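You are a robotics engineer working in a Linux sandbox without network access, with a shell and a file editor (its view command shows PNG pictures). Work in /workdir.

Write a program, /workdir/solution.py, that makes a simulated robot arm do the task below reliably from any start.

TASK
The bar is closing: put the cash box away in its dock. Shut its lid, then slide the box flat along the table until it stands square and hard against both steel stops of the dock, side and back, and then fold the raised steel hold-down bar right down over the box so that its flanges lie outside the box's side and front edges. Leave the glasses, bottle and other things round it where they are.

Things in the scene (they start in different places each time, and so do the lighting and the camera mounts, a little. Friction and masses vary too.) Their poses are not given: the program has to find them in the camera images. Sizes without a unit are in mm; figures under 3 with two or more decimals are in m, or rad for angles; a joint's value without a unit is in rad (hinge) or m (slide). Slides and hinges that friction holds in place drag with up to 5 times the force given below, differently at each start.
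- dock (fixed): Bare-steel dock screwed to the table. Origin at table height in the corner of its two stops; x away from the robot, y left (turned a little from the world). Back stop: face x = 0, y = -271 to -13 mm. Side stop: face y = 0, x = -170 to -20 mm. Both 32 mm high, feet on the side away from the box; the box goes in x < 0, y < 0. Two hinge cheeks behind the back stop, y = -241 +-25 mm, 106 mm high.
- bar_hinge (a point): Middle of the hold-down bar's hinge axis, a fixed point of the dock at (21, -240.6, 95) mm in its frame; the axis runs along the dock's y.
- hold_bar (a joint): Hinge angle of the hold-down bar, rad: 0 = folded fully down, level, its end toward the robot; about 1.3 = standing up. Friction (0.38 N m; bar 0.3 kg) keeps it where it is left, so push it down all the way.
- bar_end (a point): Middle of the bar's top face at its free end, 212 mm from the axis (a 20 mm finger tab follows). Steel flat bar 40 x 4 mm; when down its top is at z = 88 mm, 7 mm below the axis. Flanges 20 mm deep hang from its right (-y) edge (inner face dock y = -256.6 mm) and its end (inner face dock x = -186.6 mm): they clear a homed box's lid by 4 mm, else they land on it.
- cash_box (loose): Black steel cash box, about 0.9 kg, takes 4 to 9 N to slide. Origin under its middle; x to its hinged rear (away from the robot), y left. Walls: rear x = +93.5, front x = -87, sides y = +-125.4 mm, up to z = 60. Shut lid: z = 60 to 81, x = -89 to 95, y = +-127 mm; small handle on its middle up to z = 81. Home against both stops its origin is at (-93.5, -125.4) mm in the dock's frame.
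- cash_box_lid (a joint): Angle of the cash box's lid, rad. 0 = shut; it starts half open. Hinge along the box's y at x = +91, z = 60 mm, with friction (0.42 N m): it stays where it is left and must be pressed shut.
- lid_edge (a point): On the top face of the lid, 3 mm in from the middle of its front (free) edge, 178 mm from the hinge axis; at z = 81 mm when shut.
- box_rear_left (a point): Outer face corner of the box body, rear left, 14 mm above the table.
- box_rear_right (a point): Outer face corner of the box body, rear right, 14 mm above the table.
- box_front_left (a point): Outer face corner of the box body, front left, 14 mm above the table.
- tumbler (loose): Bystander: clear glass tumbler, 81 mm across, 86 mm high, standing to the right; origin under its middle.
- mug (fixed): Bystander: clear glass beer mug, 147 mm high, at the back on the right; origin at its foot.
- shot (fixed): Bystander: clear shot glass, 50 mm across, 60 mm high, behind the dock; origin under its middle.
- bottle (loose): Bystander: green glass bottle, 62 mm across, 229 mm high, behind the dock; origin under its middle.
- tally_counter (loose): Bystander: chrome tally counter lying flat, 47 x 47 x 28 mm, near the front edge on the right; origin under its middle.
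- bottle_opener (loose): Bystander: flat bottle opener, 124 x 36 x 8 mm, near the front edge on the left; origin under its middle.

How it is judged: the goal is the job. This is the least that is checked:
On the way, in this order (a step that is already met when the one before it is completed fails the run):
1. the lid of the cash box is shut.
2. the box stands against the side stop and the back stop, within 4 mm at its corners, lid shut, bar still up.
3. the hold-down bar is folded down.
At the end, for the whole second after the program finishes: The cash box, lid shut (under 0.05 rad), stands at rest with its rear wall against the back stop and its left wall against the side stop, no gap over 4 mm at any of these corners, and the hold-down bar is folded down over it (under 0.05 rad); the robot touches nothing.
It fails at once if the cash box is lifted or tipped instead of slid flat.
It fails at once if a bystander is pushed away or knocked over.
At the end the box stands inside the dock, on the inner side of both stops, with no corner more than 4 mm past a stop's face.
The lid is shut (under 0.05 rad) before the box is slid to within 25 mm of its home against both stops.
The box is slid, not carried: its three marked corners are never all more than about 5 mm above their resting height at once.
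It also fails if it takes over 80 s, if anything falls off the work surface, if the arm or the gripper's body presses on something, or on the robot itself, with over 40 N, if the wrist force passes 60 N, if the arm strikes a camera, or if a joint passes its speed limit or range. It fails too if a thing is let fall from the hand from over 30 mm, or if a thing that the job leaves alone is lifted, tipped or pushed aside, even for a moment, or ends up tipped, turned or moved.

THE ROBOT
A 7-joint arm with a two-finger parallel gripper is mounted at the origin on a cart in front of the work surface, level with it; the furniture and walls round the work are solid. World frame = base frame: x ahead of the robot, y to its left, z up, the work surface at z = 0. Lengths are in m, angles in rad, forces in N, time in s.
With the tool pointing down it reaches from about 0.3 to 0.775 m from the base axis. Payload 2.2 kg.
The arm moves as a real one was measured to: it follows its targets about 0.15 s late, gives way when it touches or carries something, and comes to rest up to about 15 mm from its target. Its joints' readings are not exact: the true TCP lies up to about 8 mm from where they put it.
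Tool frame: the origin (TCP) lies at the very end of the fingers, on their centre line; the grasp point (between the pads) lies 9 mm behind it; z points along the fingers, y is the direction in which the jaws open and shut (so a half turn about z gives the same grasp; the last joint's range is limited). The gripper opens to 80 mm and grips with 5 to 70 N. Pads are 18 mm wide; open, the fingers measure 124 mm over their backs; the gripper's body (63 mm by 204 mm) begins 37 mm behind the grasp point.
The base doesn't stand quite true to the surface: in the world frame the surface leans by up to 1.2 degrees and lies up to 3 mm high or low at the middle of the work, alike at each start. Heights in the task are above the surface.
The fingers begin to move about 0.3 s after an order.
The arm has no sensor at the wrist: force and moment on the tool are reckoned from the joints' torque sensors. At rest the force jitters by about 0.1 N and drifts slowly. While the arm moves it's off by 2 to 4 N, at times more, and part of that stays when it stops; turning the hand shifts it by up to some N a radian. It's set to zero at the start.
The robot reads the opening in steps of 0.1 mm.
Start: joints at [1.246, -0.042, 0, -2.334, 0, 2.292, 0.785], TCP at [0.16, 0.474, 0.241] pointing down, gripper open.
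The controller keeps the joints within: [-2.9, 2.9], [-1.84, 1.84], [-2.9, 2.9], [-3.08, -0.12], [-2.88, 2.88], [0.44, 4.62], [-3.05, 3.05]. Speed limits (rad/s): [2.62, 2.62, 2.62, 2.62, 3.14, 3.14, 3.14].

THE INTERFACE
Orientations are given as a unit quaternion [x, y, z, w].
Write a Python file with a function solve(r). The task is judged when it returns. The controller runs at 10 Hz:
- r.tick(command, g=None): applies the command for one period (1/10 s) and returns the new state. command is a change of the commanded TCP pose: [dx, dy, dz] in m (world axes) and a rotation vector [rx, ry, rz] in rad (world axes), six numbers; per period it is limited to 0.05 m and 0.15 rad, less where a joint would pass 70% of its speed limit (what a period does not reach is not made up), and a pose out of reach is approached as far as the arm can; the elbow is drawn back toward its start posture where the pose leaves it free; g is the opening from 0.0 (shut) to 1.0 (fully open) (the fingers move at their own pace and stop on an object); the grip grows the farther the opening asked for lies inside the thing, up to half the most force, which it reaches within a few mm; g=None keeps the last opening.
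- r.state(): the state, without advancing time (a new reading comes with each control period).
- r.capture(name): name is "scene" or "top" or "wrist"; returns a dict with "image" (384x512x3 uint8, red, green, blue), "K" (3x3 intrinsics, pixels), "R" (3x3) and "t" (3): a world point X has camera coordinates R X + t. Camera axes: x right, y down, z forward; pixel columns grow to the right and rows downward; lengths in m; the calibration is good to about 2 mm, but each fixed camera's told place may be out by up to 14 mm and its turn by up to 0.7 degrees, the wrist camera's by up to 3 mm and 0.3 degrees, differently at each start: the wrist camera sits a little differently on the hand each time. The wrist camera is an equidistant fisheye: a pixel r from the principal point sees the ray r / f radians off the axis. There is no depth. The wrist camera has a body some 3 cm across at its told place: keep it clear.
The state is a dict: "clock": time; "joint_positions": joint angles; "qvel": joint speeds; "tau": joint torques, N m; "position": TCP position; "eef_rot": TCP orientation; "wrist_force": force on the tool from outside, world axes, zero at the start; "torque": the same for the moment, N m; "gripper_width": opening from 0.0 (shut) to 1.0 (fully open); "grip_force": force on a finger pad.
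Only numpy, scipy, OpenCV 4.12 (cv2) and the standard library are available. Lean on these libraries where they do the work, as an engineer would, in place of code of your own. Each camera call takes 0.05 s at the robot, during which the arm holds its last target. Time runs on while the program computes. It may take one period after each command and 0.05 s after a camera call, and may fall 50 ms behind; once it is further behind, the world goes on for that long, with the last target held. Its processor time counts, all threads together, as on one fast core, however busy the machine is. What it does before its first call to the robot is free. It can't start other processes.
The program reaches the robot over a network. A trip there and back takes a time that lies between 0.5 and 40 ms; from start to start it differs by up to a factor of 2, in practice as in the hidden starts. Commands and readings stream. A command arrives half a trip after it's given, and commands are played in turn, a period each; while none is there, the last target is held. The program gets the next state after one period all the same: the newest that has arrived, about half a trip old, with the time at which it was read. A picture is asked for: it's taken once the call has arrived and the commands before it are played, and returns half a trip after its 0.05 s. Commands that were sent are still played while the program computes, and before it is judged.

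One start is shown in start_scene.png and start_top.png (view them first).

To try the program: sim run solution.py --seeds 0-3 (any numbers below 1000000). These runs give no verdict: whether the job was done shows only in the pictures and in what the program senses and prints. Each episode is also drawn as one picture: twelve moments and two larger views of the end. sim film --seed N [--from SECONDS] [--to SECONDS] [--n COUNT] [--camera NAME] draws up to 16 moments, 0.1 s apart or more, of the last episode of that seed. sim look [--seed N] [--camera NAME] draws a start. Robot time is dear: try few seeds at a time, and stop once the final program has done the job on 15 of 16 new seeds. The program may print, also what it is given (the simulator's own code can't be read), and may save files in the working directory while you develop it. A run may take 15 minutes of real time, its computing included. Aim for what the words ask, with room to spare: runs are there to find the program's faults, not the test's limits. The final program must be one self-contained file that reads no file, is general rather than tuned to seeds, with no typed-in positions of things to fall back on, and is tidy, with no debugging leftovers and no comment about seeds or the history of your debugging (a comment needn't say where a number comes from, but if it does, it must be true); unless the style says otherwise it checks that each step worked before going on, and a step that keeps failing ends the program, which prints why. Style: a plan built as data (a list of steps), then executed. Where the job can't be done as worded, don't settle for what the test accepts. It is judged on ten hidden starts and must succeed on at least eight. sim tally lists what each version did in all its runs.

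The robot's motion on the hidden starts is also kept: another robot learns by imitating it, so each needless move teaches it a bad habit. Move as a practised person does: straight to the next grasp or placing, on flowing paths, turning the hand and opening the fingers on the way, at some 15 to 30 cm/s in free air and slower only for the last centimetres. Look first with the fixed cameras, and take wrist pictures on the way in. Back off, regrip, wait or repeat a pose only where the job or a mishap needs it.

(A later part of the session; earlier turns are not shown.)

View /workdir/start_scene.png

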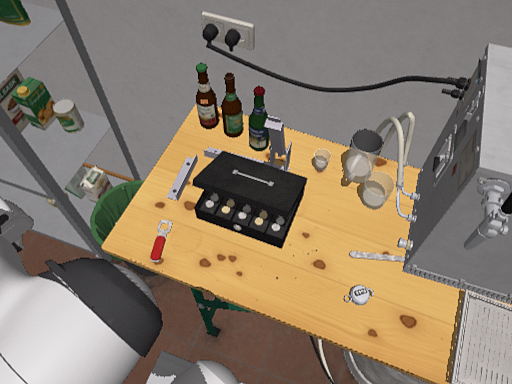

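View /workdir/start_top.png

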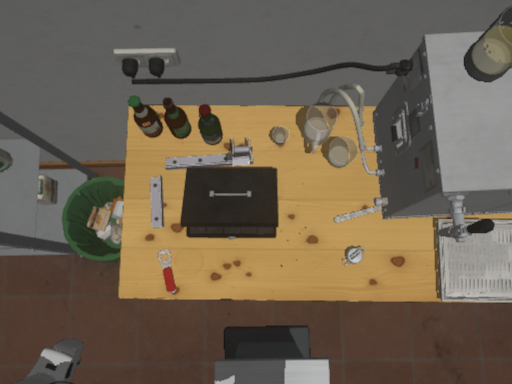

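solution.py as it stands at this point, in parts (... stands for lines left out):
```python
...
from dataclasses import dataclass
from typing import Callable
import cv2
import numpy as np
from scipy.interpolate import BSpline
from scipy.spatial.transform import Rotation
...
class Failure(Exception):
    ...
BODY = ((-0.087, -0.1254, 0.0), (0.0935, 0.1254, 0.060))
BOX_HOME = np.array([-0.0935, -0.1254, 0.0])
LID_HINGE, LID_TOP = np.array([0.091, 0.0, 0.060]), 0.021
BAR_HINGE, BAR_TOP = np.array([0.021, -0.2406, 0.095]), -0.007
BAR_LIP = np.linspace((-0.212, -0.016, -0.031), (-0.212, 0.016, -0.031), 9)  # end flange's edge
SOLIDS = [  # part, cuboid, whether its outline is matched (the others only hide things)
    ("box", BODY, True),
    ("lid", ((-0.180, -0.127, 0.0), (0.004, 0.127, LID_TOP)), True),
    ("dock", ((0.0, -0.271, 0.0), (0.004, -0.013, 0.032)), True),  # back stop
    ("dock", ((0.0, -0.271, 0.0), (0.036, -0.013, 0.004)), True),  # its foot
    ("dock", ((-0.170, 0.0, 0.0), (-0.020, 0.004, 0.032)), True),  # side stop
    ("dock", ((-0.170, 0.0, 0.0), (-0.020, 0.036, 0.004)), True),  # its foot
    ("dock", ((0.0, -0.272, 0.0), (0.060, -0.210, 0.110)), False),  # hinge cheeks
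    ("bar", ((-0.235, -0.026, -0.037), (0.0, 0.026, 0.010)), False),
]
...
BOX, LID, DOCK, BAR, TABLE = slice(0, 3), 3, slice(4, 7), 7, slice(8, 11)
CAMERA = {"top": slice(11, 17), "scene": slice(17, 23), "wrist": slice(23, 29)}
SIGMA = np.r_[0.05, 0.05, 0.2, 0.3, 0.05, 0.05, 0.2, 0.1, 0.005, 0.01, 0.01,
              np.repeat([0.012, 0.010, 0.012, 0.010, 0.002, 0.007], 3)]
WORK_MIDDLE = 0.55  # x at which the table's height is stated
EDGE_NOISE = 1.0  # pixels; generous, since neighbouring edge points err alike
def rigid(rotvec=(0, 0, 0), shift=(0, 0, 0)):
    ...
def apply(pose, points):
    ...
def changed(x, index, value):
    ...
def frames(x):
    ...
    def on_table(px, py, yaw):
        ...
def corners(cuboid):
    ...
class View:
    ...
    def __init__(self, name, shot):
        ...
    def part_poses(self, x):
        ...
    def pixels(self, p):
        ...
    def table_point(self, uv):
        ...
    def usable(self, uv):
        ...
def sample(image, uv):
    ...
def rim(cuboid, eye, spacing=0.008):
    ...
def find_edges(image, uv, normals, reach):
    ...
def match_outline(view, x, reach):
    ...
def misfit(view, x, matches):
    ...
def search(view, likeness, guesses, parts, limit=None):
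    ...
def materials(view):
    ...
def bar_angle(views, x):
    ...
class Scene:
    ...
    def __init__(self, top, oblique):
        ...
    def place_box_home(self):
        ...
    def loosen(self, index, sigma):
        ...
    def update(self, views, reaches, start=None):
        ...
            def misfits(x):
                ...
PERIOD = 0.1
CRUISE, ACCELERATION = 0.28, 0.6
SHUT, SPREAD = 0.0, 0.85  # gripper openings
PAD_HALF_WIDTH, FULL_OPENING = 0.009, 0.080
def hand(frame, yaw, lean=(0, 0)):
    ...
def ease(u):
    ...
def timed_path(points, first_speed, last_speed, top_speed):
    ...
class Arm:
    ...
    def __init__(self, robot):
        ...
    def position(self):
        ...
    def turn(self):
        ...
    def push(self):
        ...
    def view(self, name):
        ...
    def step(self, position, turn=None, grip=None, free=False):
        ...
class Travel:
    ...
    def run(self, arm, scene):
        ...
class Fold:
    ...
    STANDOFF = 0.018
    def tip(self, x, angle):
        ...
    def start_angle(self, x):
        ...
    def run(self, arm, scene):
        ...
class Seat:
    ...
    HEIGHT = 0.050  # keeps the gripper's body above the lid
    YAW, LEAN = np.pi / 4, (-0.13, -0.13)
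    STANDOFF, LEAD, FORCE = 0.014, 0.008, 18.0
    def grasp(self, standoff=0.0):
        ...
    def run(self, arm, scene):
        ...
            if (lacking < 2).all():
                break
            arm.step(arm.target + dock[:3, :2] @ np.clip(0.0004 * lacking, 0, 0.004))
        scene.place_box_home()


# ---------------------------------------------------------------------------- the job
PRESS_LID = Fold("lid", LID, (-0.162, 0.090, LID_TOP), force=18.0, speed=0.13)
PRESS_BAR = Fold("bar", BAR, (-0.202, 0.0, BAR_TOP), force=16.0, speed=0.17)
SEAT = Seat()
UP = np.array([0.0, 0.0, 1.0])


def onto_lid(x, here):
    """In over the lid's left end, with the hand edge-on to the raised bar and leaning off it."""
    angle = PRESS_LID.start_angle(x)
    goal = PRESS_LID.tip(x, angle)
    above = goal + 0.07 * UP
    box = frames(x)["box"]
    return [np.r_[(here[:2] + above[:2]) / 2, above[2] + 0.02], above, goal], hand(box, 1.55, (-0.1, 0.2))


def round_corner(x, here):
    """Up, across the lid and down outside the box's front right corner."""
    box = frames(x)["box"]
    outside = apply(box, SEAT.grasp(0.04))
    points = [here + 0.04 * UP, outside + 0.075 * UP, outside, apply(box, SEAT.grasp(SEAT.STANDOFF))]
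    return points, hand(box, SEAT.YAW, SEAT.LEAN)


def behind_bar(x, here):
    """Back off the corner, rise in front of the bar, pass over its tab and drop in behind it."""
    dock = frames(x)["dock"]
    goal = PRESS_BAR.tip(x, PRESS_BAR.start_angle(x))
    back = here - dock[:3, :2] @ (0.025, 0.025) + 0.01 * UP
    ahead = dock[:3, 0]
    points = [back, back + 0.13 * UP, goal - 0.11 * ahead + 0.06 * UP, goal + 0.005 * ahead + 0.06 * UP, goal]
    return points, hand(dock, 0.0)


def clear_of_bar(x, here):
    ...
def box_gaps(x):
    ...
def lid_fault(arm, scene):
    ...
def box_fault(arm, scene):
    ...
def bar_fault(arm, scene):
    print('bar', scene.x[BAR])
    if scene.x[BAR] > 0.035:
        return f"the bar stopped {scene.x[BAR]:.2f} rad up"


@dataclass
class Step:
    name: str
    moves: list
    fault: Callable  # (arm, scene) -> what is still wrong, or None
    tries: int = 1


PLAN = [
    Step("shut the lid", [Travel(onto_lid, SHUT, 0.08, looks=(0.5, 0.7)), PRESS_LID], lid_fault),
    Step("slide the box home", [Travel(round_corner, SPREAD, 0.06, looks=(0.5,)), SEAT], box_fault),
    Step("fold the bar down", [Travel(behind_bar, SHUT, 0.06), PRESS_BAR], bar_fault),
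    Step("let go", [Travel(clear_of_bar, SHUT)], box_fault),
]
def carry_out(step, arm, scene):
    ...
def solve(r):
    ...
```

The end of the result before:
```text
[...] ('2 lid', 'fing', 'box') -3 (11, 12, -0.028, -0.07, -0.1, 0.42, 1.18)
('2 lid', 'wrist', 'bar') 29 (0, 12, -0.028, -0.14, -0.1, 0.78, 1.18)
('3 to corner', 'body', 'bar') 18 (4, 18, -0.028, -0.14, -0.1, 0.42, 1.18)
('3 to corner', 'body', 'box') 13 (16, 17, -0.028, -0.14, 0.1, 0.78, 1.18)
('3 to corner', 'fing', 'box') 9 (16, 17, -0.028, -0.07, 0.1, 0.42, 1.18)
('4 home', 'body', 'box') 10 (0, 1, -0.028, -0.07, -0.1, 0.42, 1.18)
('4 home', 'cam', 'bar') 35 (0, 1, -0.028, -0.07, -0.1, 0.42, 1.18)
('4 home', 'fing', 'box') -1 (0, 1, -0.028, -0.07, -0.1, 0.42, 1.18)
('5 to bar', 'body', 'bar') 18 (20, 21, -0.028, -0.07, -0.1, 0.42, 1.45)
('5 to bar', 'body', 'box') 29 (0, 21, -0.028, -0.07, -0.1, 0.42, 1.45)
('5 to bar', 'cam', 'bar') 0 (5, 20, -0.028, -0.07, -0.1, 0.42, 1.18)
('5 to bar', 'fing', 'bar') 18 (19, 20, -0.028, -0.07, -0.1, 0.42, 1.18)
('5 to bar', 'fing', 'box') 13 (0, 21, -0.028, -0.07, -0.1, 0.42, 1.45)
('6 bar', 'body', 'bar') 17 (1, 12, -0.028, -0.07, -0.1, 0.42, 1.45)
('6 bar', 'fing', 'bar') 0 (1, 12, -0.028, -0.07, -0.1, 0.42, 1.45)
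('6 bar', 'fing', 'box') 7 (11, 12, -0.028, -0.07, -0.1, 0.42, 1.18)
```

```bash
cd /workdir; python3 - <<'E'
s=open('solution.py').read()
s=s.replace('''    box = frames(x)["box"]
    return [np.r_[(here[:2] + above[:2]) / 2, above[2] + 0.02], above, goal], hand(box, 1.55, (-0.1, 0.2))''','''    points = [np.r_[(here[:2] + above[:2]) / 2, above[2] + 0.02], above, goal]
    return points, hand(frames(x)["dock"], 1.6, (-0.1, 0.2))''')
s=s.replace("(-0.162, 0.090, LID_TOP)","(-0.162, 0.095, LID_TOP)")
s=s.replace('''    back = here - dock[:3, :2] @ (0.025, 0.025) + 0.01 * UP
    ahead = dock[:3, 0]
    points = [back, back + 0.13 * UP, goal - 0.11 * ahead + 0.06 * UP, goal + 0.005 * ahead + 0.06 * UP, goal]
''','''    back = here - dock[:3, :2] @ (0.035, 0.025) + 0.015 * UP
    above = goal + 0.07 * UP + 0.01 * dock[:3, 0]
    points = [back, np.r_[back[:2], above[2] - 0.02], above, goal]
''')
s=s.replace("Travel(behind_bar, SHUT, 0.06)","Travel(behind_bar, SHUT, 0.06, turning=(0.35, 0.85))")
s=s.replace("0.06, looks=(0.5,))","0.06, looks=(0.5,), turning=(0.25, 0.8))")
open('solution.py','w').write(s)
E
OMP_NUM_THREADS=1 python3 dev/clear.py
cat > dev/tail.py <<'E'

_solve = solve
def solve(r):
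    import pickle
    L = dict(ticks=[], shots=[], marks=[])
    class W:
        def state(s): return r.state()
        def tick(s, c, g=None):
            st = r.tick(c, g); L['ticks'].append((np.array(c), g, st)); return st
        def capture(s, n):
            c = r.capture(n); L['shots'].append((len(L['ticks']), n, c)); return c
    for C in (Travel, Fold, Seat):
        def wrap(f, name):
            def run(self, arm, scene):
                L['marks'].append((len(L['ticks']), name, scene.x.copy(), arm.free_force.copy())); f(self, arm, scene)
            return run
        C.run = wrap(C.run, C.__name__)
    L['s0'] = r.state()
    try: _solve(W())
    finally:
        fn = f"/workdir/data/r_{int(L['shots'][0][2]['image'].sum())}.pkl"
        pickle.dump(L, open(fn, 'wb')); print(fn)
E
cat > dev/run.sh <<'E'
cd /workdir; cat solution.py dev/tail.py > dev/logged.py
sim run dev/logged.py --seeds $1 | tee /tmp/out.txt
python3 - <<'P'
import re,os
t=open('/tmp/out.txt').read()
for m in re.finditer(r'seed (\d+): .*?(/workdir/data/r_\d+\.pkl)',t,re.S): os.replace(m[2],f'/workdir/data/run{m[1]}.pkl')
P
E
cat > dev/show.py <<'E'
import sys,pickle; sys.path.insert(0,'.')
from solution import *
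np.set_printoptions(precision=1,suppress=True,linewidth=200,formatter={'float':lambda v:f'{v:6.1f}'})
L=pickle.load(open(f'data/run{sys.argv[1]}.pkl','rb')); p=np.array(L['s0']['position']); R=Rotation.from_quat(L['s0']['eef_rot'])
M={m[0]:m for m in L['marks']}; D=np.linalg.inv(frames(L['marks'][3][2])['dock']); a,b=(int(v) for v in sys.argv[2:4]) if len(sys.argv)>2 else (0,999)
for i,(c,g,s) in enumerate(L['ticks']):
    p=p+c[:3]; R=Rotation.from_rotvec(c[3:])*R
    if i in M: print('--',M[i][1],[round(float(v),4) for v in M[i][2][:11]],M[i][3])
    if a<=i<b: print(f"{i:3d} {s['clock']:5.2f} v{np.linalg.norm(c[:3])*1e3:3.0f}",apply(D,s['position'])*1e3,D[:3,:3]@(p-s['position'])*1e3,-D[:3,:3]@s['wrist_force'],(Rotation.from_quat(s['eef_rot'])*R.inv()).as_rotvec()*1e3,round(s['gripper_width'],2))
E
bash dev/run.sh 1; python3 dev/show.py 1
```

```text
('1 to lid', 'body', 'bar') 28 (23, 24, -0.028, -0.14, 0.1, 0.42, 1.18)
('1 to lid', 'body', 'box') 34 (24, 25, -0.028, -0.14, -0.1, 0.78, 1.18)
('1 to lid', 'fing', 'box') 16 (21, 22, -0.028, -0.07, -0.1, 0.42, 1.18)
('1 to lid', 'wrist', 'bar') 32 (24, 25, -0.028, -0.14, -0.1, 0.78, 1.18)
('2 lid', 'body', 'bar') 28 (5, 12, -0.028, -0.14, 0.1, 0.78, 1.18)
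('2 lid', 'body', 'box') 26 (2, 12, -0.028, -0.07, 0.1, 0.78, 1.18)
('2 lid', 'fing', 'box') -3 (11, 12, -0.028, -0.07, -0.1, 0.42, 1.18)
('2 lid', 'wrist', 'bar') 32 (0, 12, -0.028, -0.14, -0.1, 0.78, 1.18)
('3 to corner', 'body', 'bar') 22 (4, 18, -0.028, -0.14, -0.1, 0.42, 1.18)
('3 to corner', 'body', 'box') 13 (17, 18, -0.028, -0.14, 0.1, 0.42, 1.18)
('3 to corner', 'fing', 'box') 9 (17, 18, -0.028, -0.07, 0.1, 0.42, 1.18)
('4 home', 'body', 'box') 10 (0, 1, -0.028, -0.07, -0.1, 0.42, 1.18)
('4 home', 'cam', 'bar') 35 (0, 1, -0.028, -0.07, -0.1, 0.42, 1.18)
('4 home', 'fing', 'box') -1 (0, 1, -0.028, -0.07, -0.1, 0.42, 1.18)
('5 to bar', 'body', 'bar') 18 (21, 22, -0.028, -0.07, -0.1, 0.42, 1.45)
('5 to bar', 'body', 'box') 31 (0, 22, -0.028, -0.07, -0.1, 0.42, 1.45)
('5 to bar', 'cam', 'bar') 25 (4, 20, -0.028, -0.07, -0.1, 0.42, 1.18)
('5 to bar', 'fing', 'bar') 18 (18, 22, -0.028, -0.07, -0.1, 0.42, 1.45)
('5 to bar', 'fing', 'box') 10 (0, 22, -0.028, -0.07, -0.1, 0.42, 1.45)
('6 bar', 'body', 'bar') 17 (1, 12, -0.028, -0.07, -0.1, 0.42, 1.45)
('6 bar', 'fing', 'bar') 0 (1, 12, -0.028, -0.07, -0.1, 0.42, 1.45)
('6 bar', 'fing', 'box') 7 (11, 12, -0.028, -0.07, -0.1, 0.42, 1.18)
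seed 1: ran (15.52 s, 0.09 s of it while the program computed)
  peaks (forces smoothed over 0.04 s; joint_speed as a share of its limit): {'wrist_N': 27.13, 'joint_speed': 0.48}
  printed:
    lid 0.00913555662833417
    gaps 127 [0.17669851 0.17637597 1.09169863 1.0914665 ] 0.0019546818795457754 [-1.01845246  0.15387642  0.15809029]
    bar -0.0008682421737766553
    gaps 121 [-0.21891878  0.29919208  0.8869984   1.25988122] 0.002205036844292907 [ -2.15404549  -6.61190829 109.46934104]
    Done: the box is shut, home in its dock and held down.
    /workdir/data/r_56042872.pkl
seed 1 drawn, picture: /workdir/pics/film_11_1.png
1 run
-- Travel [0.5811, 0.0906, 0.0541, 0.6193, 0.6953, 0.3554, 0.0738, 1.245, -0.0041, -0.0008, 0.0027] [   0.0    0.0    0.0]
  0  0.31 v  4 [-529.1  166.9  242.3] [   3.0   -2.5    0.4] [  -0.0   -0.1    0.1] [   0.1   -0.0   -0.0] 1.0
  1  0.41 v  8 [-528.9  166.8  242.3] [   9.4   -7.7    1.4] [   0.7   -0.4   -0.3] [  -0.0   -0.0   -0.4] 1.0
  2  0.51 v 15 [-525.8  165.5  242.3] [  18.1  -15.9    3.0] [   1.3   -1.0   -0.8] [   1.1    0.4   -8.7] 1.0
  3  0.61 v 21 [-515.9  161.1  242.1] [  24.9  -24.8    5.4] [  -0.2   -0.6    0.4] [   5.8    2.5  -23.9] 1.0
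  4  0.71 v 27 [-498.9  151.9  242.3] [  29.0  -32.6    7.9] [   1.8   -1.2    1.7] [  13.7    4.4  -40.2] 0.93
  5  0.81 v 28 [-476.9  137.6  243.6] [  29.0  -35.9    9.1] [   0.9   -2.0    0.5] [  23.4    4.1  -55.4] 0.81
  6  0.91 v 28 [-453.3  119.3  246.6] [  27.4  -35.3    8.5] [  -1.0   -2.9   -0.7] [  30.7    4.6  -68.5] 0.69
  7  1.01 v 28 [-430.6   99.9  250.4] [  26.7  -33.6    6.8] [   0.6   -0.3   -0.6] [  37.4    5.0  -78.9] 0.57
  8  1.11 v 28 [-409.3   80.9  253.4] [  27.5  -32.3    5.6] [  -0.8   -1.2    0.4] [  43.7    4.9  -86.2] 0.44
  9  1.21 v 28 [-389.1   61.8  254.8] [  29.4  -30.9    5.7] [  -0.4   -1.5   -1.2] [  49.6    3.9  -90.9] 0.32
 10  1.31 v 28 [-368.9   42.6  255.8] [  31.2  -29.4    5.8] [  -0.3   -2.7   -1.5] [  54.8    2.5  -93.5] 0.19
 11  1.41 v 28 [-348.6   23.5  258.7] [  33.0  -28.1    3.6] [  -0.7   -0.6   -0.4] [  60.3    0.3  -94.0] 0.07
 12  1.57 v 28 [-318.6   -3.6  262.9] [  25.1  -18.9   -0.3] [  -3.0   -0.9   -0.4] [  61.5   -3.8  -80.2] 0.01
 13  1.67 v 29 [-305.9  -14.1  263.0] [  34.3  -26.8   -0.7] [   0.1   -2.4    0.4] [  65.3   -3.6  -83.5] 0.01
 14  1.77 v 29 [-288.2  -28.7  262.8] [  38.7  -30.8   -1.5] [   0.7   -2.6    0.4] [  62.6   -5.7  -80.3] 0.01
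 15  1.87 v 29 [-266.0  -49.1  262.6] [  38.4  -29.3   -3.3] [  -0.3   -2.4   -0.9] [  57.1   -5.2  -76.7] 0.01
 16  1.97 v 29 [-243.8  -70.8  261.7] [  37.8  -26.4   -6.3] [  -1.6   -3.8   -1.5] [  49.4   -2.3  -71.4] 0.01
 17  2.12 v 29 [-214.6  -99.7  257.7] [  29.9  -16.3   -8.9] [  -1.8    0.2   -0.2] [  31.4   11.9  -42.8] 0.01
 18  2.23 v 28 [-202.2 -109.7  253.6] [  37.0  -23.8  -15.2] [  -1.2   -3.8   -0.7] [  24.5   13.9  -40.2] 0.01
 19  2.33 v 23 [-186.2 -123.7  247.2] [  34.7  -22.8  -21.6] [   0.4   -3.7   -0.9] [  17.0    8.9  -31.9] 0.01
 20  2.42 v 19 [-168.7 -142.4  236.5] [  25.8  -12.7  -25.9] [  -1.4   -2.6   -1.7] [   6.3    4.2  -25.2] 0.01
 21  2.52 v 17 [-155.2 -157.3  221.6] [  16.4   -2.3  -26.6] [  -1.2   -1.8   -0.8] [  -4.5    2.3  -21.2] 0.01
 22  2.62 v 11 [-147.6 -164.3  204.4] [   9.4    3.8  -20.3] [  -1.9   -2.6   -0.3] [ -11.6    3.3  -18.5] 0.01
-- Fold [0.5822, 0.0763, 0.0467, 0.6233, 0.6995, 0.3398, 0.0646, 1.245, 0.0014, -0.0038, -0.0046] [   1.0    2.5    0.7]
 23  2.73 v 13 [-144.7 -165.0  188.5] [  -3.1    4.6  -13.3] [  -1.1   -2.7    1.0] [ -16.3    5.3  -15.0] 0.01
 24  2.83 v 13 [-145.4 -162.8  177.0] [ -11.3    2.6  -11.5] [  -2.0   -3.2    0.3] [ -20.1   10.9   -7.6] 0.01
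 25  2.92 v 13 [-149.8 -161.1  169.2] [ -14.9    1.0  -13.9] [  -0.3   -0.8   -6.2] [ -20.0   16.6   -0.9] 0.01
 26  3.02 v 13 [-155.0 -161.0  163.1] [ -16.9    1.1  -18.8] [  -3.0   -1.2   -8.2] [ -15.7   18.3    3.5] 0.01
 27  3.12 v 13 [-162.3 -160.8  153.6] [ -15.9    1.1  -20.9] [  -4.8   -2.0   -4.4] [ -10.8   20.4    7.8] 0.01
 28  3.23 v 13 [-170.3 -160.7  143.0] [ -13.3    1.1  -22.2] [  -5.1   -1.9   -4.8] [  -6.8   18.6   10.0] 0.01
 29  3.33 v 13 [-177.7 -160.6  132.2] [ -10.3    1.1  -23.7] [  -3.6   -1.8   -5.0] [  -4.8   17.5   10.8] 0.01
 30  3.42 v 11 [-183.5 -160.6  120.9] [  -7.4    1.1  -23.1] [  -3.7   -2.8   -4.8] [  -3.9   16.4   11.2] 0.01
 31  3.52 v  8 [-187.6 -160.6  109.5] [  -5.0    1.1  -19.8] [  -5.7   -3.0   -4.0] [  -3.6   15.4   11.3] 0.01
 32  3.62 v  6 [-190.4 -160.6   99.3] [  -3.2    1.1  -15.7] [  -4.7   -1.9   -3.2] [  -4.1   15.6   11.2] 0.01
 33  3.73 v  5 [-192.0 -160.6   91.4] [  -2.0    1.2  -12.6] [  -3.3   -2.6   -2.9] [  -5.1   16.2   10.9] 0.01
 34  3.83 v  4 [-192.9 -160.6   86.0] [  -1.1    1.2  -11.1] [  -2.2   -3.5   -2.0] [  -5.9   16.8   10.7] 0.01
 35  3.92 v  4 [-193.3 -160.6   82.4] [  -0.6    1.2  -11.6] [   3.4   -1.9  -20.4] [  -6.1   16.9   10.8] 0.01
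-- Travel [0.5822, 0.0763, 0.0467, 0.0, 0.6995, 0.3398, 0.0646, 1.245, 0.0014, -0.0038, -0.0046] [   1.0    2.5    0.7]
 36  4.03 v  3 [-193.3 -160.6   82.5] [  -0.5    0.9   -8.6] [   2.8   -1.9  -14.9] [  -6.4   16.6   11.2] 0.01
 37  4.12 v  9 [-193.3 -160.6   82.6] [  -0.2    0.4    0.5] [   2.4   -2.3  -12.3] [  -6.4   16.3   11.4] 0.01
 38  4.22 v 13 [-193.1 -160.6   83.0] [  -0.2   -0.1   13.4] [   1.3   -2.8   -3.5] [  -5.4   15.8   11.3] 0.01
 39  4.33 v  8 [-192.2 -160.1   85.1] [  -1.1   -1.0   19.7] [   0.1   -3.9    1.2] [  -2.5   12.9   11.0] 0.01
 40  4.42 v  9 [-189.3 -158.7   92.1] [  -5.0   -8.5   18.8] [   0.3   -2.1    1.2] [   4.9    1.9   11.6] 0.01
 41  4.53 v 15 [-186.4 -159.9  101.2] [ -10.4  -21.2   14.7] [  -1.5   -3.1    0.9] [   0.5   -7.5   27.8] 0.07
 42  4.62 v 21 [-186.5 -168.0  107.9] [ -13.8  -33.5   11.7] [  -1.0   -3.3   -1.1] [ -22.0   -7.7   63.4] 0.19
 43  4.72 v 27 [-189.1 -186.2  111.7] [ -15.8  -41.7   10.3] [  -1.1   -4.8    0.1] [ -56.4   -2.0  106.7] 0.31
 44  4.83 v 28 [-193.7 -213.8  114.2] [ -16.1  -42.0    9.0] [  -1.8   -3.9   -1.5] [ -92.9   11.8  141.8] 0.44
 45  4.92 v 28 [-199.5 -244.9  116.6] [ -15.1  -38.9    7.0] [  -0.5   -1.7    0.4] [-113.4   27.6  167.6] 0.56
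 46  5.03 v 28 [-205.5 -275.2  118.3] [ -14.0  -36.5    4.5] [  -2.0   -2.0   -0.6] [-116.8   34.1  181.5] 0.69
 47  5.18 v 28 [-215.5 -318.5  118.9] [  -8.9  -21.0    1.1] [   0.3    0.5   -1.4] [ -93.6   32.3  136.3] 0.84
 48  5.28 v 25 [-220.3 -333.8  118.2] [  -8.3  -29.3   -3.6] [  -0.5   -2.7    0.1] [ -97.8   33.2  156.4] 0.85
 49  5.38 v 18 [-225.5 -352.5  115.3] [  -6.1  -26.9   -8.7] [  -0.3   -1.4   -0.2] [ -84.5   32.1  148.6] 0.85
 50  5.48 v 13 [-231.8 -374.6  111.7] [  -1.4  -13.3  -14.5] [   0.8    0.4   -0.1] [ -61.8   28.3  116.6] 0.85
 51  5.58 v 12 [-236.7 -389.7  105.9] [   2.9   -0.5  -20.0] [   1.8    2.1   -0.7] [ -31.7   24.1   68.2] 0.85
 52  5.68 v 16 [-239.3 -393.7   96.8] [   6.7    4.9  -26.9] [   1.9    0.6   -0.8] [  -6.7   21.7   26.7] 0.85
 53  5.78 v 14 [-240.4 -390.1   84.1] [  11.9    5.4  -26.5] [   1.2    1.8   -0.6] [   3.1   20.6    8.8] 0.85
 54  5.88 v 11 [-239.7 -384.2   69.6] [  17.6    5.9  -18.3] [   2.6   -0.4    0.9] [   3.1   21.0    3.3] 0.85
 55  5.98 v  9 [-234.6 -378.3   57.8] [  19.0    6.3   -7.8] [   4.3    0.0    1.1] [   0.4   20.8    5.1] 0.85
-- Seat [0.5792, 0.0774, 0.0657, 0.002, 0.6993, 0.3398, 0.0638, 1.245, 0.0016, -0.005, -0.0045] [  -2.0   -0.2   -0.2]
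 56  6.08 v  9 [-226.3 -372.7   51.3] [  17.1    7.1   -1.3] [   0.4    0.1    0.1] [  -0.7   17.4   15.9] 0.85
 57  6.18 v  9 [-217.7 -367.3   49.9] [  14.8    8.1    0.1] [   2.2    0.3    1.4] [   2.3   11.4   23.1] 0.85
 58  6.28 v  9 [-210.2 -361.8   51.1] [  13.7    8.9   -1.1] [   3.6    2.2    4.1] [   7.1    4.4   21.0] 0.85
 59  6.38 v  9 [-205.6 -357.8   51.1] [  15.4   11.3   -1.1] [   4.4    2.3    2.1] [   8.5    3.2   16.8] 0.85
 60  6.48 v  9 [-200.2 -353.0   51.1] [  16.4   12.8   -1.1] [   1.9    2.5    3.1] [   8.3    2.3   14.5] 0.85
 61  6.58 v  9 [-193.8 -346.6   51.0] [  16.2   12.9   -1.0] [   1.3    1.5    2.4] [   7.7    0.9   13.6] 0.85
 62  6.68 v  9 [-187.0 -339.5   50.9] [  14.6   13.2   -0.9] [   1.8    1.4    1.8] [   6.7   -1.0   13.3] 0.85
 63  6.78 v  9 [-180.7 -332.6   50.7] [  12.6   14.2   -0.7] [   2.1    2.1    0.5] [   5.4   -2.9   13.8] 0.85
 64  6.88 v  9 [-175.6 -325.4   50.7] [  10.9   15.3   -0.7] [   1.4    1.3    1.9] [   4.4   -4.2   15.4] 0.85
 65  6.98 v  9 [-171.7 -317.5   50.5] [   9.6   16.0   -0.5] [   0.3    2.1    0.7] [   4.4   -4.1   14.9] 0.85
 66  7.08 v  9 [-168.3 -309.2   50.5] [   8.3   16.5   -0.5] [   1.2    3.7    1.5] [   4.7   -3.6   14.1] 0.85
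 67  7.18 v  9 [-165.7 -300.5   50.5] [   7.3   16.6   -0.5] [   2.6    2.9    2.0] [   5.3   -2.6   13.5] 0.85
 68  7.28 v  9 [-165.0 -292.9   50.3] [   7.9   17.9   -0.3] [  10.5    5.9   -2.6] [   5.1    0.5   10.5] 0.85
 69  7.38 v  9 [-165.2 -287.1   50.2] [   9.0   21.1   -0.2] [  10.6    7.4   -2.7] [   4.1    4.0    5.2] 0.85
 70  7.48 v  9 [-165.4 -279.1   50.0] [   9.9   22.0   -0.0] [   7.0    4.4   -0.3] [   4.3    7.6    4.5] 0.85
 71  7.58 v  9 [-164.9 -267.5   50.2] [   9.8   19.4   -0.2] [   5.3    4.6    0.6] [   6.2    9.8    8.1] 0.85
 72  7.68 v  9 [-164.7 -256.8   50.1] [   9.8   17.7   -0.1] [   4.7    4.5   -0.6] [   6.8   12.2   10.2] 0.85
 73  7.78 v  6 [-164.8 -248.2   50.1] [   9.9   15.0   -0.1] [   4.4    4.4   -1.0] [   6.5   14.5   10.7] 0.85
 74  7.88 v  6 [-164.8 -240.9   50.1] [  14.0   11.8   -0.1] [   4.8    4.4    0.1] [   6.1   16.4   10.7] 0.85
 75  7.98 v  6 [-164.4 -236.0   50.0] [  17.6   10.9   -0.0] [   8.5    6.5   -3.0] [   4.7   17.2   11.2] 0.85
 76  8.08 v  6 [-164.1 -234.4   50.0] [  21.3   13.3   -0.0] [  12.3    7.8   -4.0] [   1.7   17.8   11.4] 0.85
 77  8.18 v  5 [-163.9 -233.9   50.1] [  24.2   16.8   -0.1] [  15.8    9.7   -6.1] [  -1.7   18.0   11.7] 0.85
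 78  8.28 v  4 [-163.8 -233.1   50.1] [  25.8   19.3   -0.1] [  19.3   14.1   -7.2] [  -4.7   19.3   11.5] 0.85
 79  8.38 v  2 [-163.8 -233.0   50.2] [  26.1   20.7   -0.2] [  20.5   16.4   -7.6] [  -7.4   21.5   11.0] 0.85
-- Travel [0.6138, 0.2076, 0.0639, 0.002, 0.6993, 0.3398, 0.0639, 1.245, 0.0016, -0.0051, -0.0044] [  -2.0   -0.2   -0.2]
 80  8.55 v  3 [-163.9 -232.9   50.2] [  23.7   18.8   -0.2] [  20.7   17.1   -8.0] [ -10.6   23.9   10.5] 0.85
 81  8.65 v  9 [-163.9 -233.0   50.2] [  16.5   13.2    0.2] [  20.4   15.9   -7.9] [ -11.2   24.1   10.7] 0.85
 82  8.75 v 15 [-164.1 -233.3   50.1] [   4.6    4.1    1.6] [  16.0   10.5   -8.1] [ -11.2   24.5   10.2] 0.85
 83  8.85 v 17 [-164.5 -233.6   49.8] [  -8.4   -5.8    4.9] [   6.6    4.1   -6.5] [  -9.0   25.8    8.6] 0.85
 84  8.95 v 11 [-165.8 -234.7   49.5] [ -15.8  -11.0    8.3] [   0.3   -0.8   -0.6] [  -3.8   22.5    3.3] 0.85
 85  9.05 v  9 [-171.3 -240.2   48.5] [ -15.7   -9.4   16.0] [  -0.2   -0.5    0.6] [  -2.1   20.3   -5.7] 0.78
 86  9.15 v 15 [-177.9 -247.5   50.6] [ -13.4   -5.4   28.4] [   0.7    1.9    0.2] [  -1.9   20.1  -10.5] 0.67
 87  9.25 v 22 [-180.7 -252.3   60.1] [ -13.9   -3.1   40.2] [   1.1   -0.1    1.6] [  -0.9   10.7  -14.3] 0.54
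 88  9.35 v 27 [-179.9 -254.4   77.6] [ -16.8   -2.6   49.8] [   1.5   -0.5    0.9] [   0.5  -11.1  -16.5] 0.42
 89  9.45 v 28 [-179.7 -254.0  101.9] [ -18.1   -4.1   53.9] [   0.5    0.8    1.5] [   6.2  -25.5    2.4] 0.29
 90  9.55 v 28 [-179.9 -253.9  132.1] [ -18.3   -4.7   52.0] [   0.5   -1.2    0.7] [  13.8  -37.6   47.2] 0.17
 91  9.65 v 28 [-181.3 -255.1  164.4] [ -16.7   -3.7   48.0] [  -0.2    0.3   -0.7] [  19.7  -46.5   90.9] 0.05
 92  9.75 v 28 [-185.1 -256.3  195.2] [ -10.9   -2.5   45.5] [   2.4   -0.5   -1.1] [  22.6  -53.6  127.4] 0.01
 93  9.85 v 28 [-188.5 -256.5  224.3] [  -2.5   -2.0   44.3] [   2.7    0.6    1.2] [  24.0  -59.9  156.2] 0.01
 94  9.95 v 28 [-188.4 -256.0  253.5] [   6.5   -1.6   41.7] [   2.1    0.9    1.9] [  25.2  -66.5  176.9] 0.01
 95 10.05 v 25 [-184.2 -255.6  282.5] [  15.5   -0.9   34.6] [   0.7   -0.1   -0.5] [  26.3  -72.6  188.8] 0.01
 96 10.15 v 23 [-176.2 -255.1  309.2] [  23.9    0.2   23.8] [   1.1   -0.1   -1.0] [  27.3  -77.7  192.2] 0.01
 97 10.25 v 23 [-165.9 -254.4  331.2] [  33.6    1.6   12.7] [   3.6   -0.1    0.5] [  27.7  -81.3  187.1] 0.01
 98 10.35 v 25 [-151.4 -253.1  346.6] [  43.8    2.7    3.3] [   3.7    0.6   -1.1] [  27.6  -82.4  173.9] 0.01
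 99 10.45 v 28 [-131.5 -251.1  355.0] [  51.7    3.5   -3.9] [   3.0   -1.2   -2.0] [  27.1  -80.2  152.4] 0.01
100 10.55 v 24 [-106.3 -248.4  357.6] [  49.9    3.3   -9.8] [   3.9   -0.8    0.3] [  26.5  -74.4  122.7] 0.01
101 10.65 v 18 [ -79.4 -245.5  354.3] [  39.3    2.3  -14.0] [   2.7   -1.1   -0.7] [  25.8  -62.8   84.4] 0.01
102 10.75 v 15 [ -56.1 -243.4  345.0] [  26.4    1.4  -15.7] [   2.0   -0.0   -0.4] [  24.7  -47.2   48.8] 0.01
103 10.85 v 16 [ -39.1 -242.0  332.0] [  15.0    1.0  -17.9] [   1.4   -1.9   -0.5] [  23.7  -34.3   31.4] 0.01
104 10.95 v 15 [ -28.8 -240.8  317.2] [   5.6    0.1  -18.4] [   2.5   -1.1    0.4] [  23.0  -23.5   24.8] 0.01
105 11.05 v  9 [ -25.9 -240.0  301.8] [   1.8   -0.6  -12.1] [   1.5   -1.7    0.4] [  20.7   -5.5   22.4] 0.01
-- Fold [0.6138, 0.2076, 0.0639, 0.002, 0.6993, 0.3398, 0.0639, 1.245, 0.0016, -0.0051, -0.0044] [  -2.2    0.9    0.1]
106 11.15 v 13 [ -26.5 -239.5  289.8] [ -10.2   -1.1   -4.0] [   2.3   -0.1    2.1] [  17.9   11.4   21.5] 0.01
107 11.25 v 17 [ -28.5 -239.1  283.8] [ -24.0   -1.5   -4.3] [   2.8    0.5    0.3] [  16.4   20.3   21.0] 0.01
108 11.35 v 17 [ -34.8 -238.4  278.3] [ -32.9   -2.2   -6.4] [   1.0   -0.4    0.3] [  15.0   26.3   21.0] 0.01
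109 11.45 v 17 [ -46.4 -237.7  271.6] [ -35.9   -2.8   -8.6] [  -1.5    0.6   -3.2] [  13.1   30.1   21.2] 0.01
110 11.55 v 17 [ -59.7 -237.9  265.8] [ -36.3   -2.7  -12.8] [  -1.2   -1.3   -0.7] [  11.6   27.3   21.3] 0.01
111 11.65 v 17 [ -74.9 -238.0  256.8] [ -33.9   -2.6  -14.9] [   0.7    0.0   -1.4] [  10.0   27.6   21.3] 0.01
112 11.75 v 17 [ -90.3 -238.1  246.1] [ -30.4   -2.5  -16.4] [   0.7   -2.1    0.1] [   8.5   29.1   21.3] 0.01
113 11.85 v 17 [-104.4 -238.2  233.9] [ -27.0   -2.4  -17.4] [   1.7    0.5   -2.2] [   7.4   29.0   21.3] 0.01
114 11.95 v 17 [-117.2 -238.2  220.8] [ -23.9   -2.3  -18.2] [   0.5   -0.7   -1.2] [   6.8   28.4   21.1] 0.01
115 12.05 v 17 [-128.4 -238.3  206.8] [ -21.2   -2.3  -19.0] [   0.6   -0.5   -1.7] [   6.5   26.8   21.0] 0.01
116 12.15 v 17 [-138.1 -238.3  192.2] [ -18.6   -2.3  -19.8] [  -0.1   -1.1   -0.9] [   6.8   24.6   20.8] 0.01
117 12.25 v 17 [-147.1 -238.7  177.5] [ -15.4   -1.9  -21.1] [   0.5   -1.5   -1.2] [   7.0   22.9   20.4] 0.01
118 12.35 v 17 [-156.0 -239.4  164.0] [ -11.1   -1.2  -24.0] [   0.9   -0.1   -1.4] [   7.2   20.8   19.8] 0.01
119 12.45 v 17 [-163.4 -239.9  150.4] [  -6.7   -0.7  -27.1] [   1.7   -1.0   -2.8] [   7.8   18.3   19.2] 0.01
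120 12.55 v 13 [-168.8 -240.1  135.5] [  -2.7   -0.5  -25.0] [   0.9   -0.9   -2.7] [   8.6   16.3   18.6] 0.01
121 12.65 v 10 [-171.9 -240.2  120.2] [  -0.1   -0.4  -19.3] [   2.1   -2.6   -2.5] [   9.3   15.4   18.1] 0.01
122 12.75 v  7 [-173.1 -240.2  107.5] [   1.0   -0.4  -13.8] [   4.0   -1.3   -2.0] [   9.8   15.9   17.7] 0.01
123 12.85 v  5 [-173.6 -240.2   98.2] [   1.6   -0.4  -10.0] [   2.1   -1.5   -1.3] [  10.0   17.1   17.4] 0.01
124 12.95 v  4 [-173.6 -240.2   92.2] [   1.6   -0.4   -8.0] [   2.3   -1.2   -1.4] [  10.2   16.2   17.2] 0.01
125 13.05 v  4 [-173.6 -240.2   88.2] [   1.6   -0.4   -8.0] [   3.5   -0.3   -7.4] [  10.3   15.1   17.1] 0.01
126 13.15 v  4 [-173.5 -240.2   88.1] [   1.5   -0.4  -11.9] [   5.5   -0.1   -8.9] [  10.1   14.3   16.1] 0.01
127 13.25 v  4 [-173.6 -240.2   88.0] [   1.6   -0.4  -15.8] [   5.7   -0.3  -12.0] [   9.8   14.4   16.0] 0.01
128 13.35 v  4 [-173.7 -240.2   87.9] [   1.7   -0.4  -19.7] [   6.6   -0.3  -16.3] [   9.5   14.1   15.7] 0.01
-- Travel [0.6138, 0.2076, 0.0639, 0.002, 0.6993, 0.3398, 0.0639, -0.0009, 0.0016, -0.0051, -0.0044] [  -2.2    0.9    0.1]
129 13.45 v  3 [-173.6 -240.2   87.8] [   1.4   -0.3  -16.4] [   8.4    0.1  -21.2] [   9.4   13.0   15.4] 0.01
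130 13.55 v  9 [-173.6 -240.2   87.8] [   0.8   -0.2   -7.1] [   8.1   -0.1  -20.4] [   9.2   12.9   15.1] 0.01
131 13.65 v 16 [-173.5 -240.2   88.1] [   0.0   -0.1    8.1] [   6.0   -0.0  -10.6] [   9.1   12.4   15.2] 0.01
132 13.75 v 22 [-173.2 -240.1   88.8] [  -0.4   -0.3   29.2] [   2.8   -0.9    0.6] [   9.2   10.9   15.3] 0.01
133 13.85 v 22 [-169.7 -239.6   96.3] [  -3.7   -0.9   43.6] [   3.2   -2.1    2.7] [  11.0   -2.5   15.8] 0.01
134 13.95 v 16 [-165.0 -239.2  115.3] [  -8.4   -1.4   40.1] [   3.5   -1.3    1.9] [  12.4  -18.4   16.5] 0.01
135 14.05 v  9 [-163.7 -239.4  139.7] [  -9.7   -1.2   25.0] [   2.3   -0.7   -1.6] [  11.6  -23.9   17.0] 0.01
136 14.15 v  3 [-165.0 -239.7  159.5] [  -8.3   -0.9    8.4] [   2.7   -0.8   -1.3] [  10.3  -24.2   17.3] 0.01
```

View /workdir/pics/film_11_1.png

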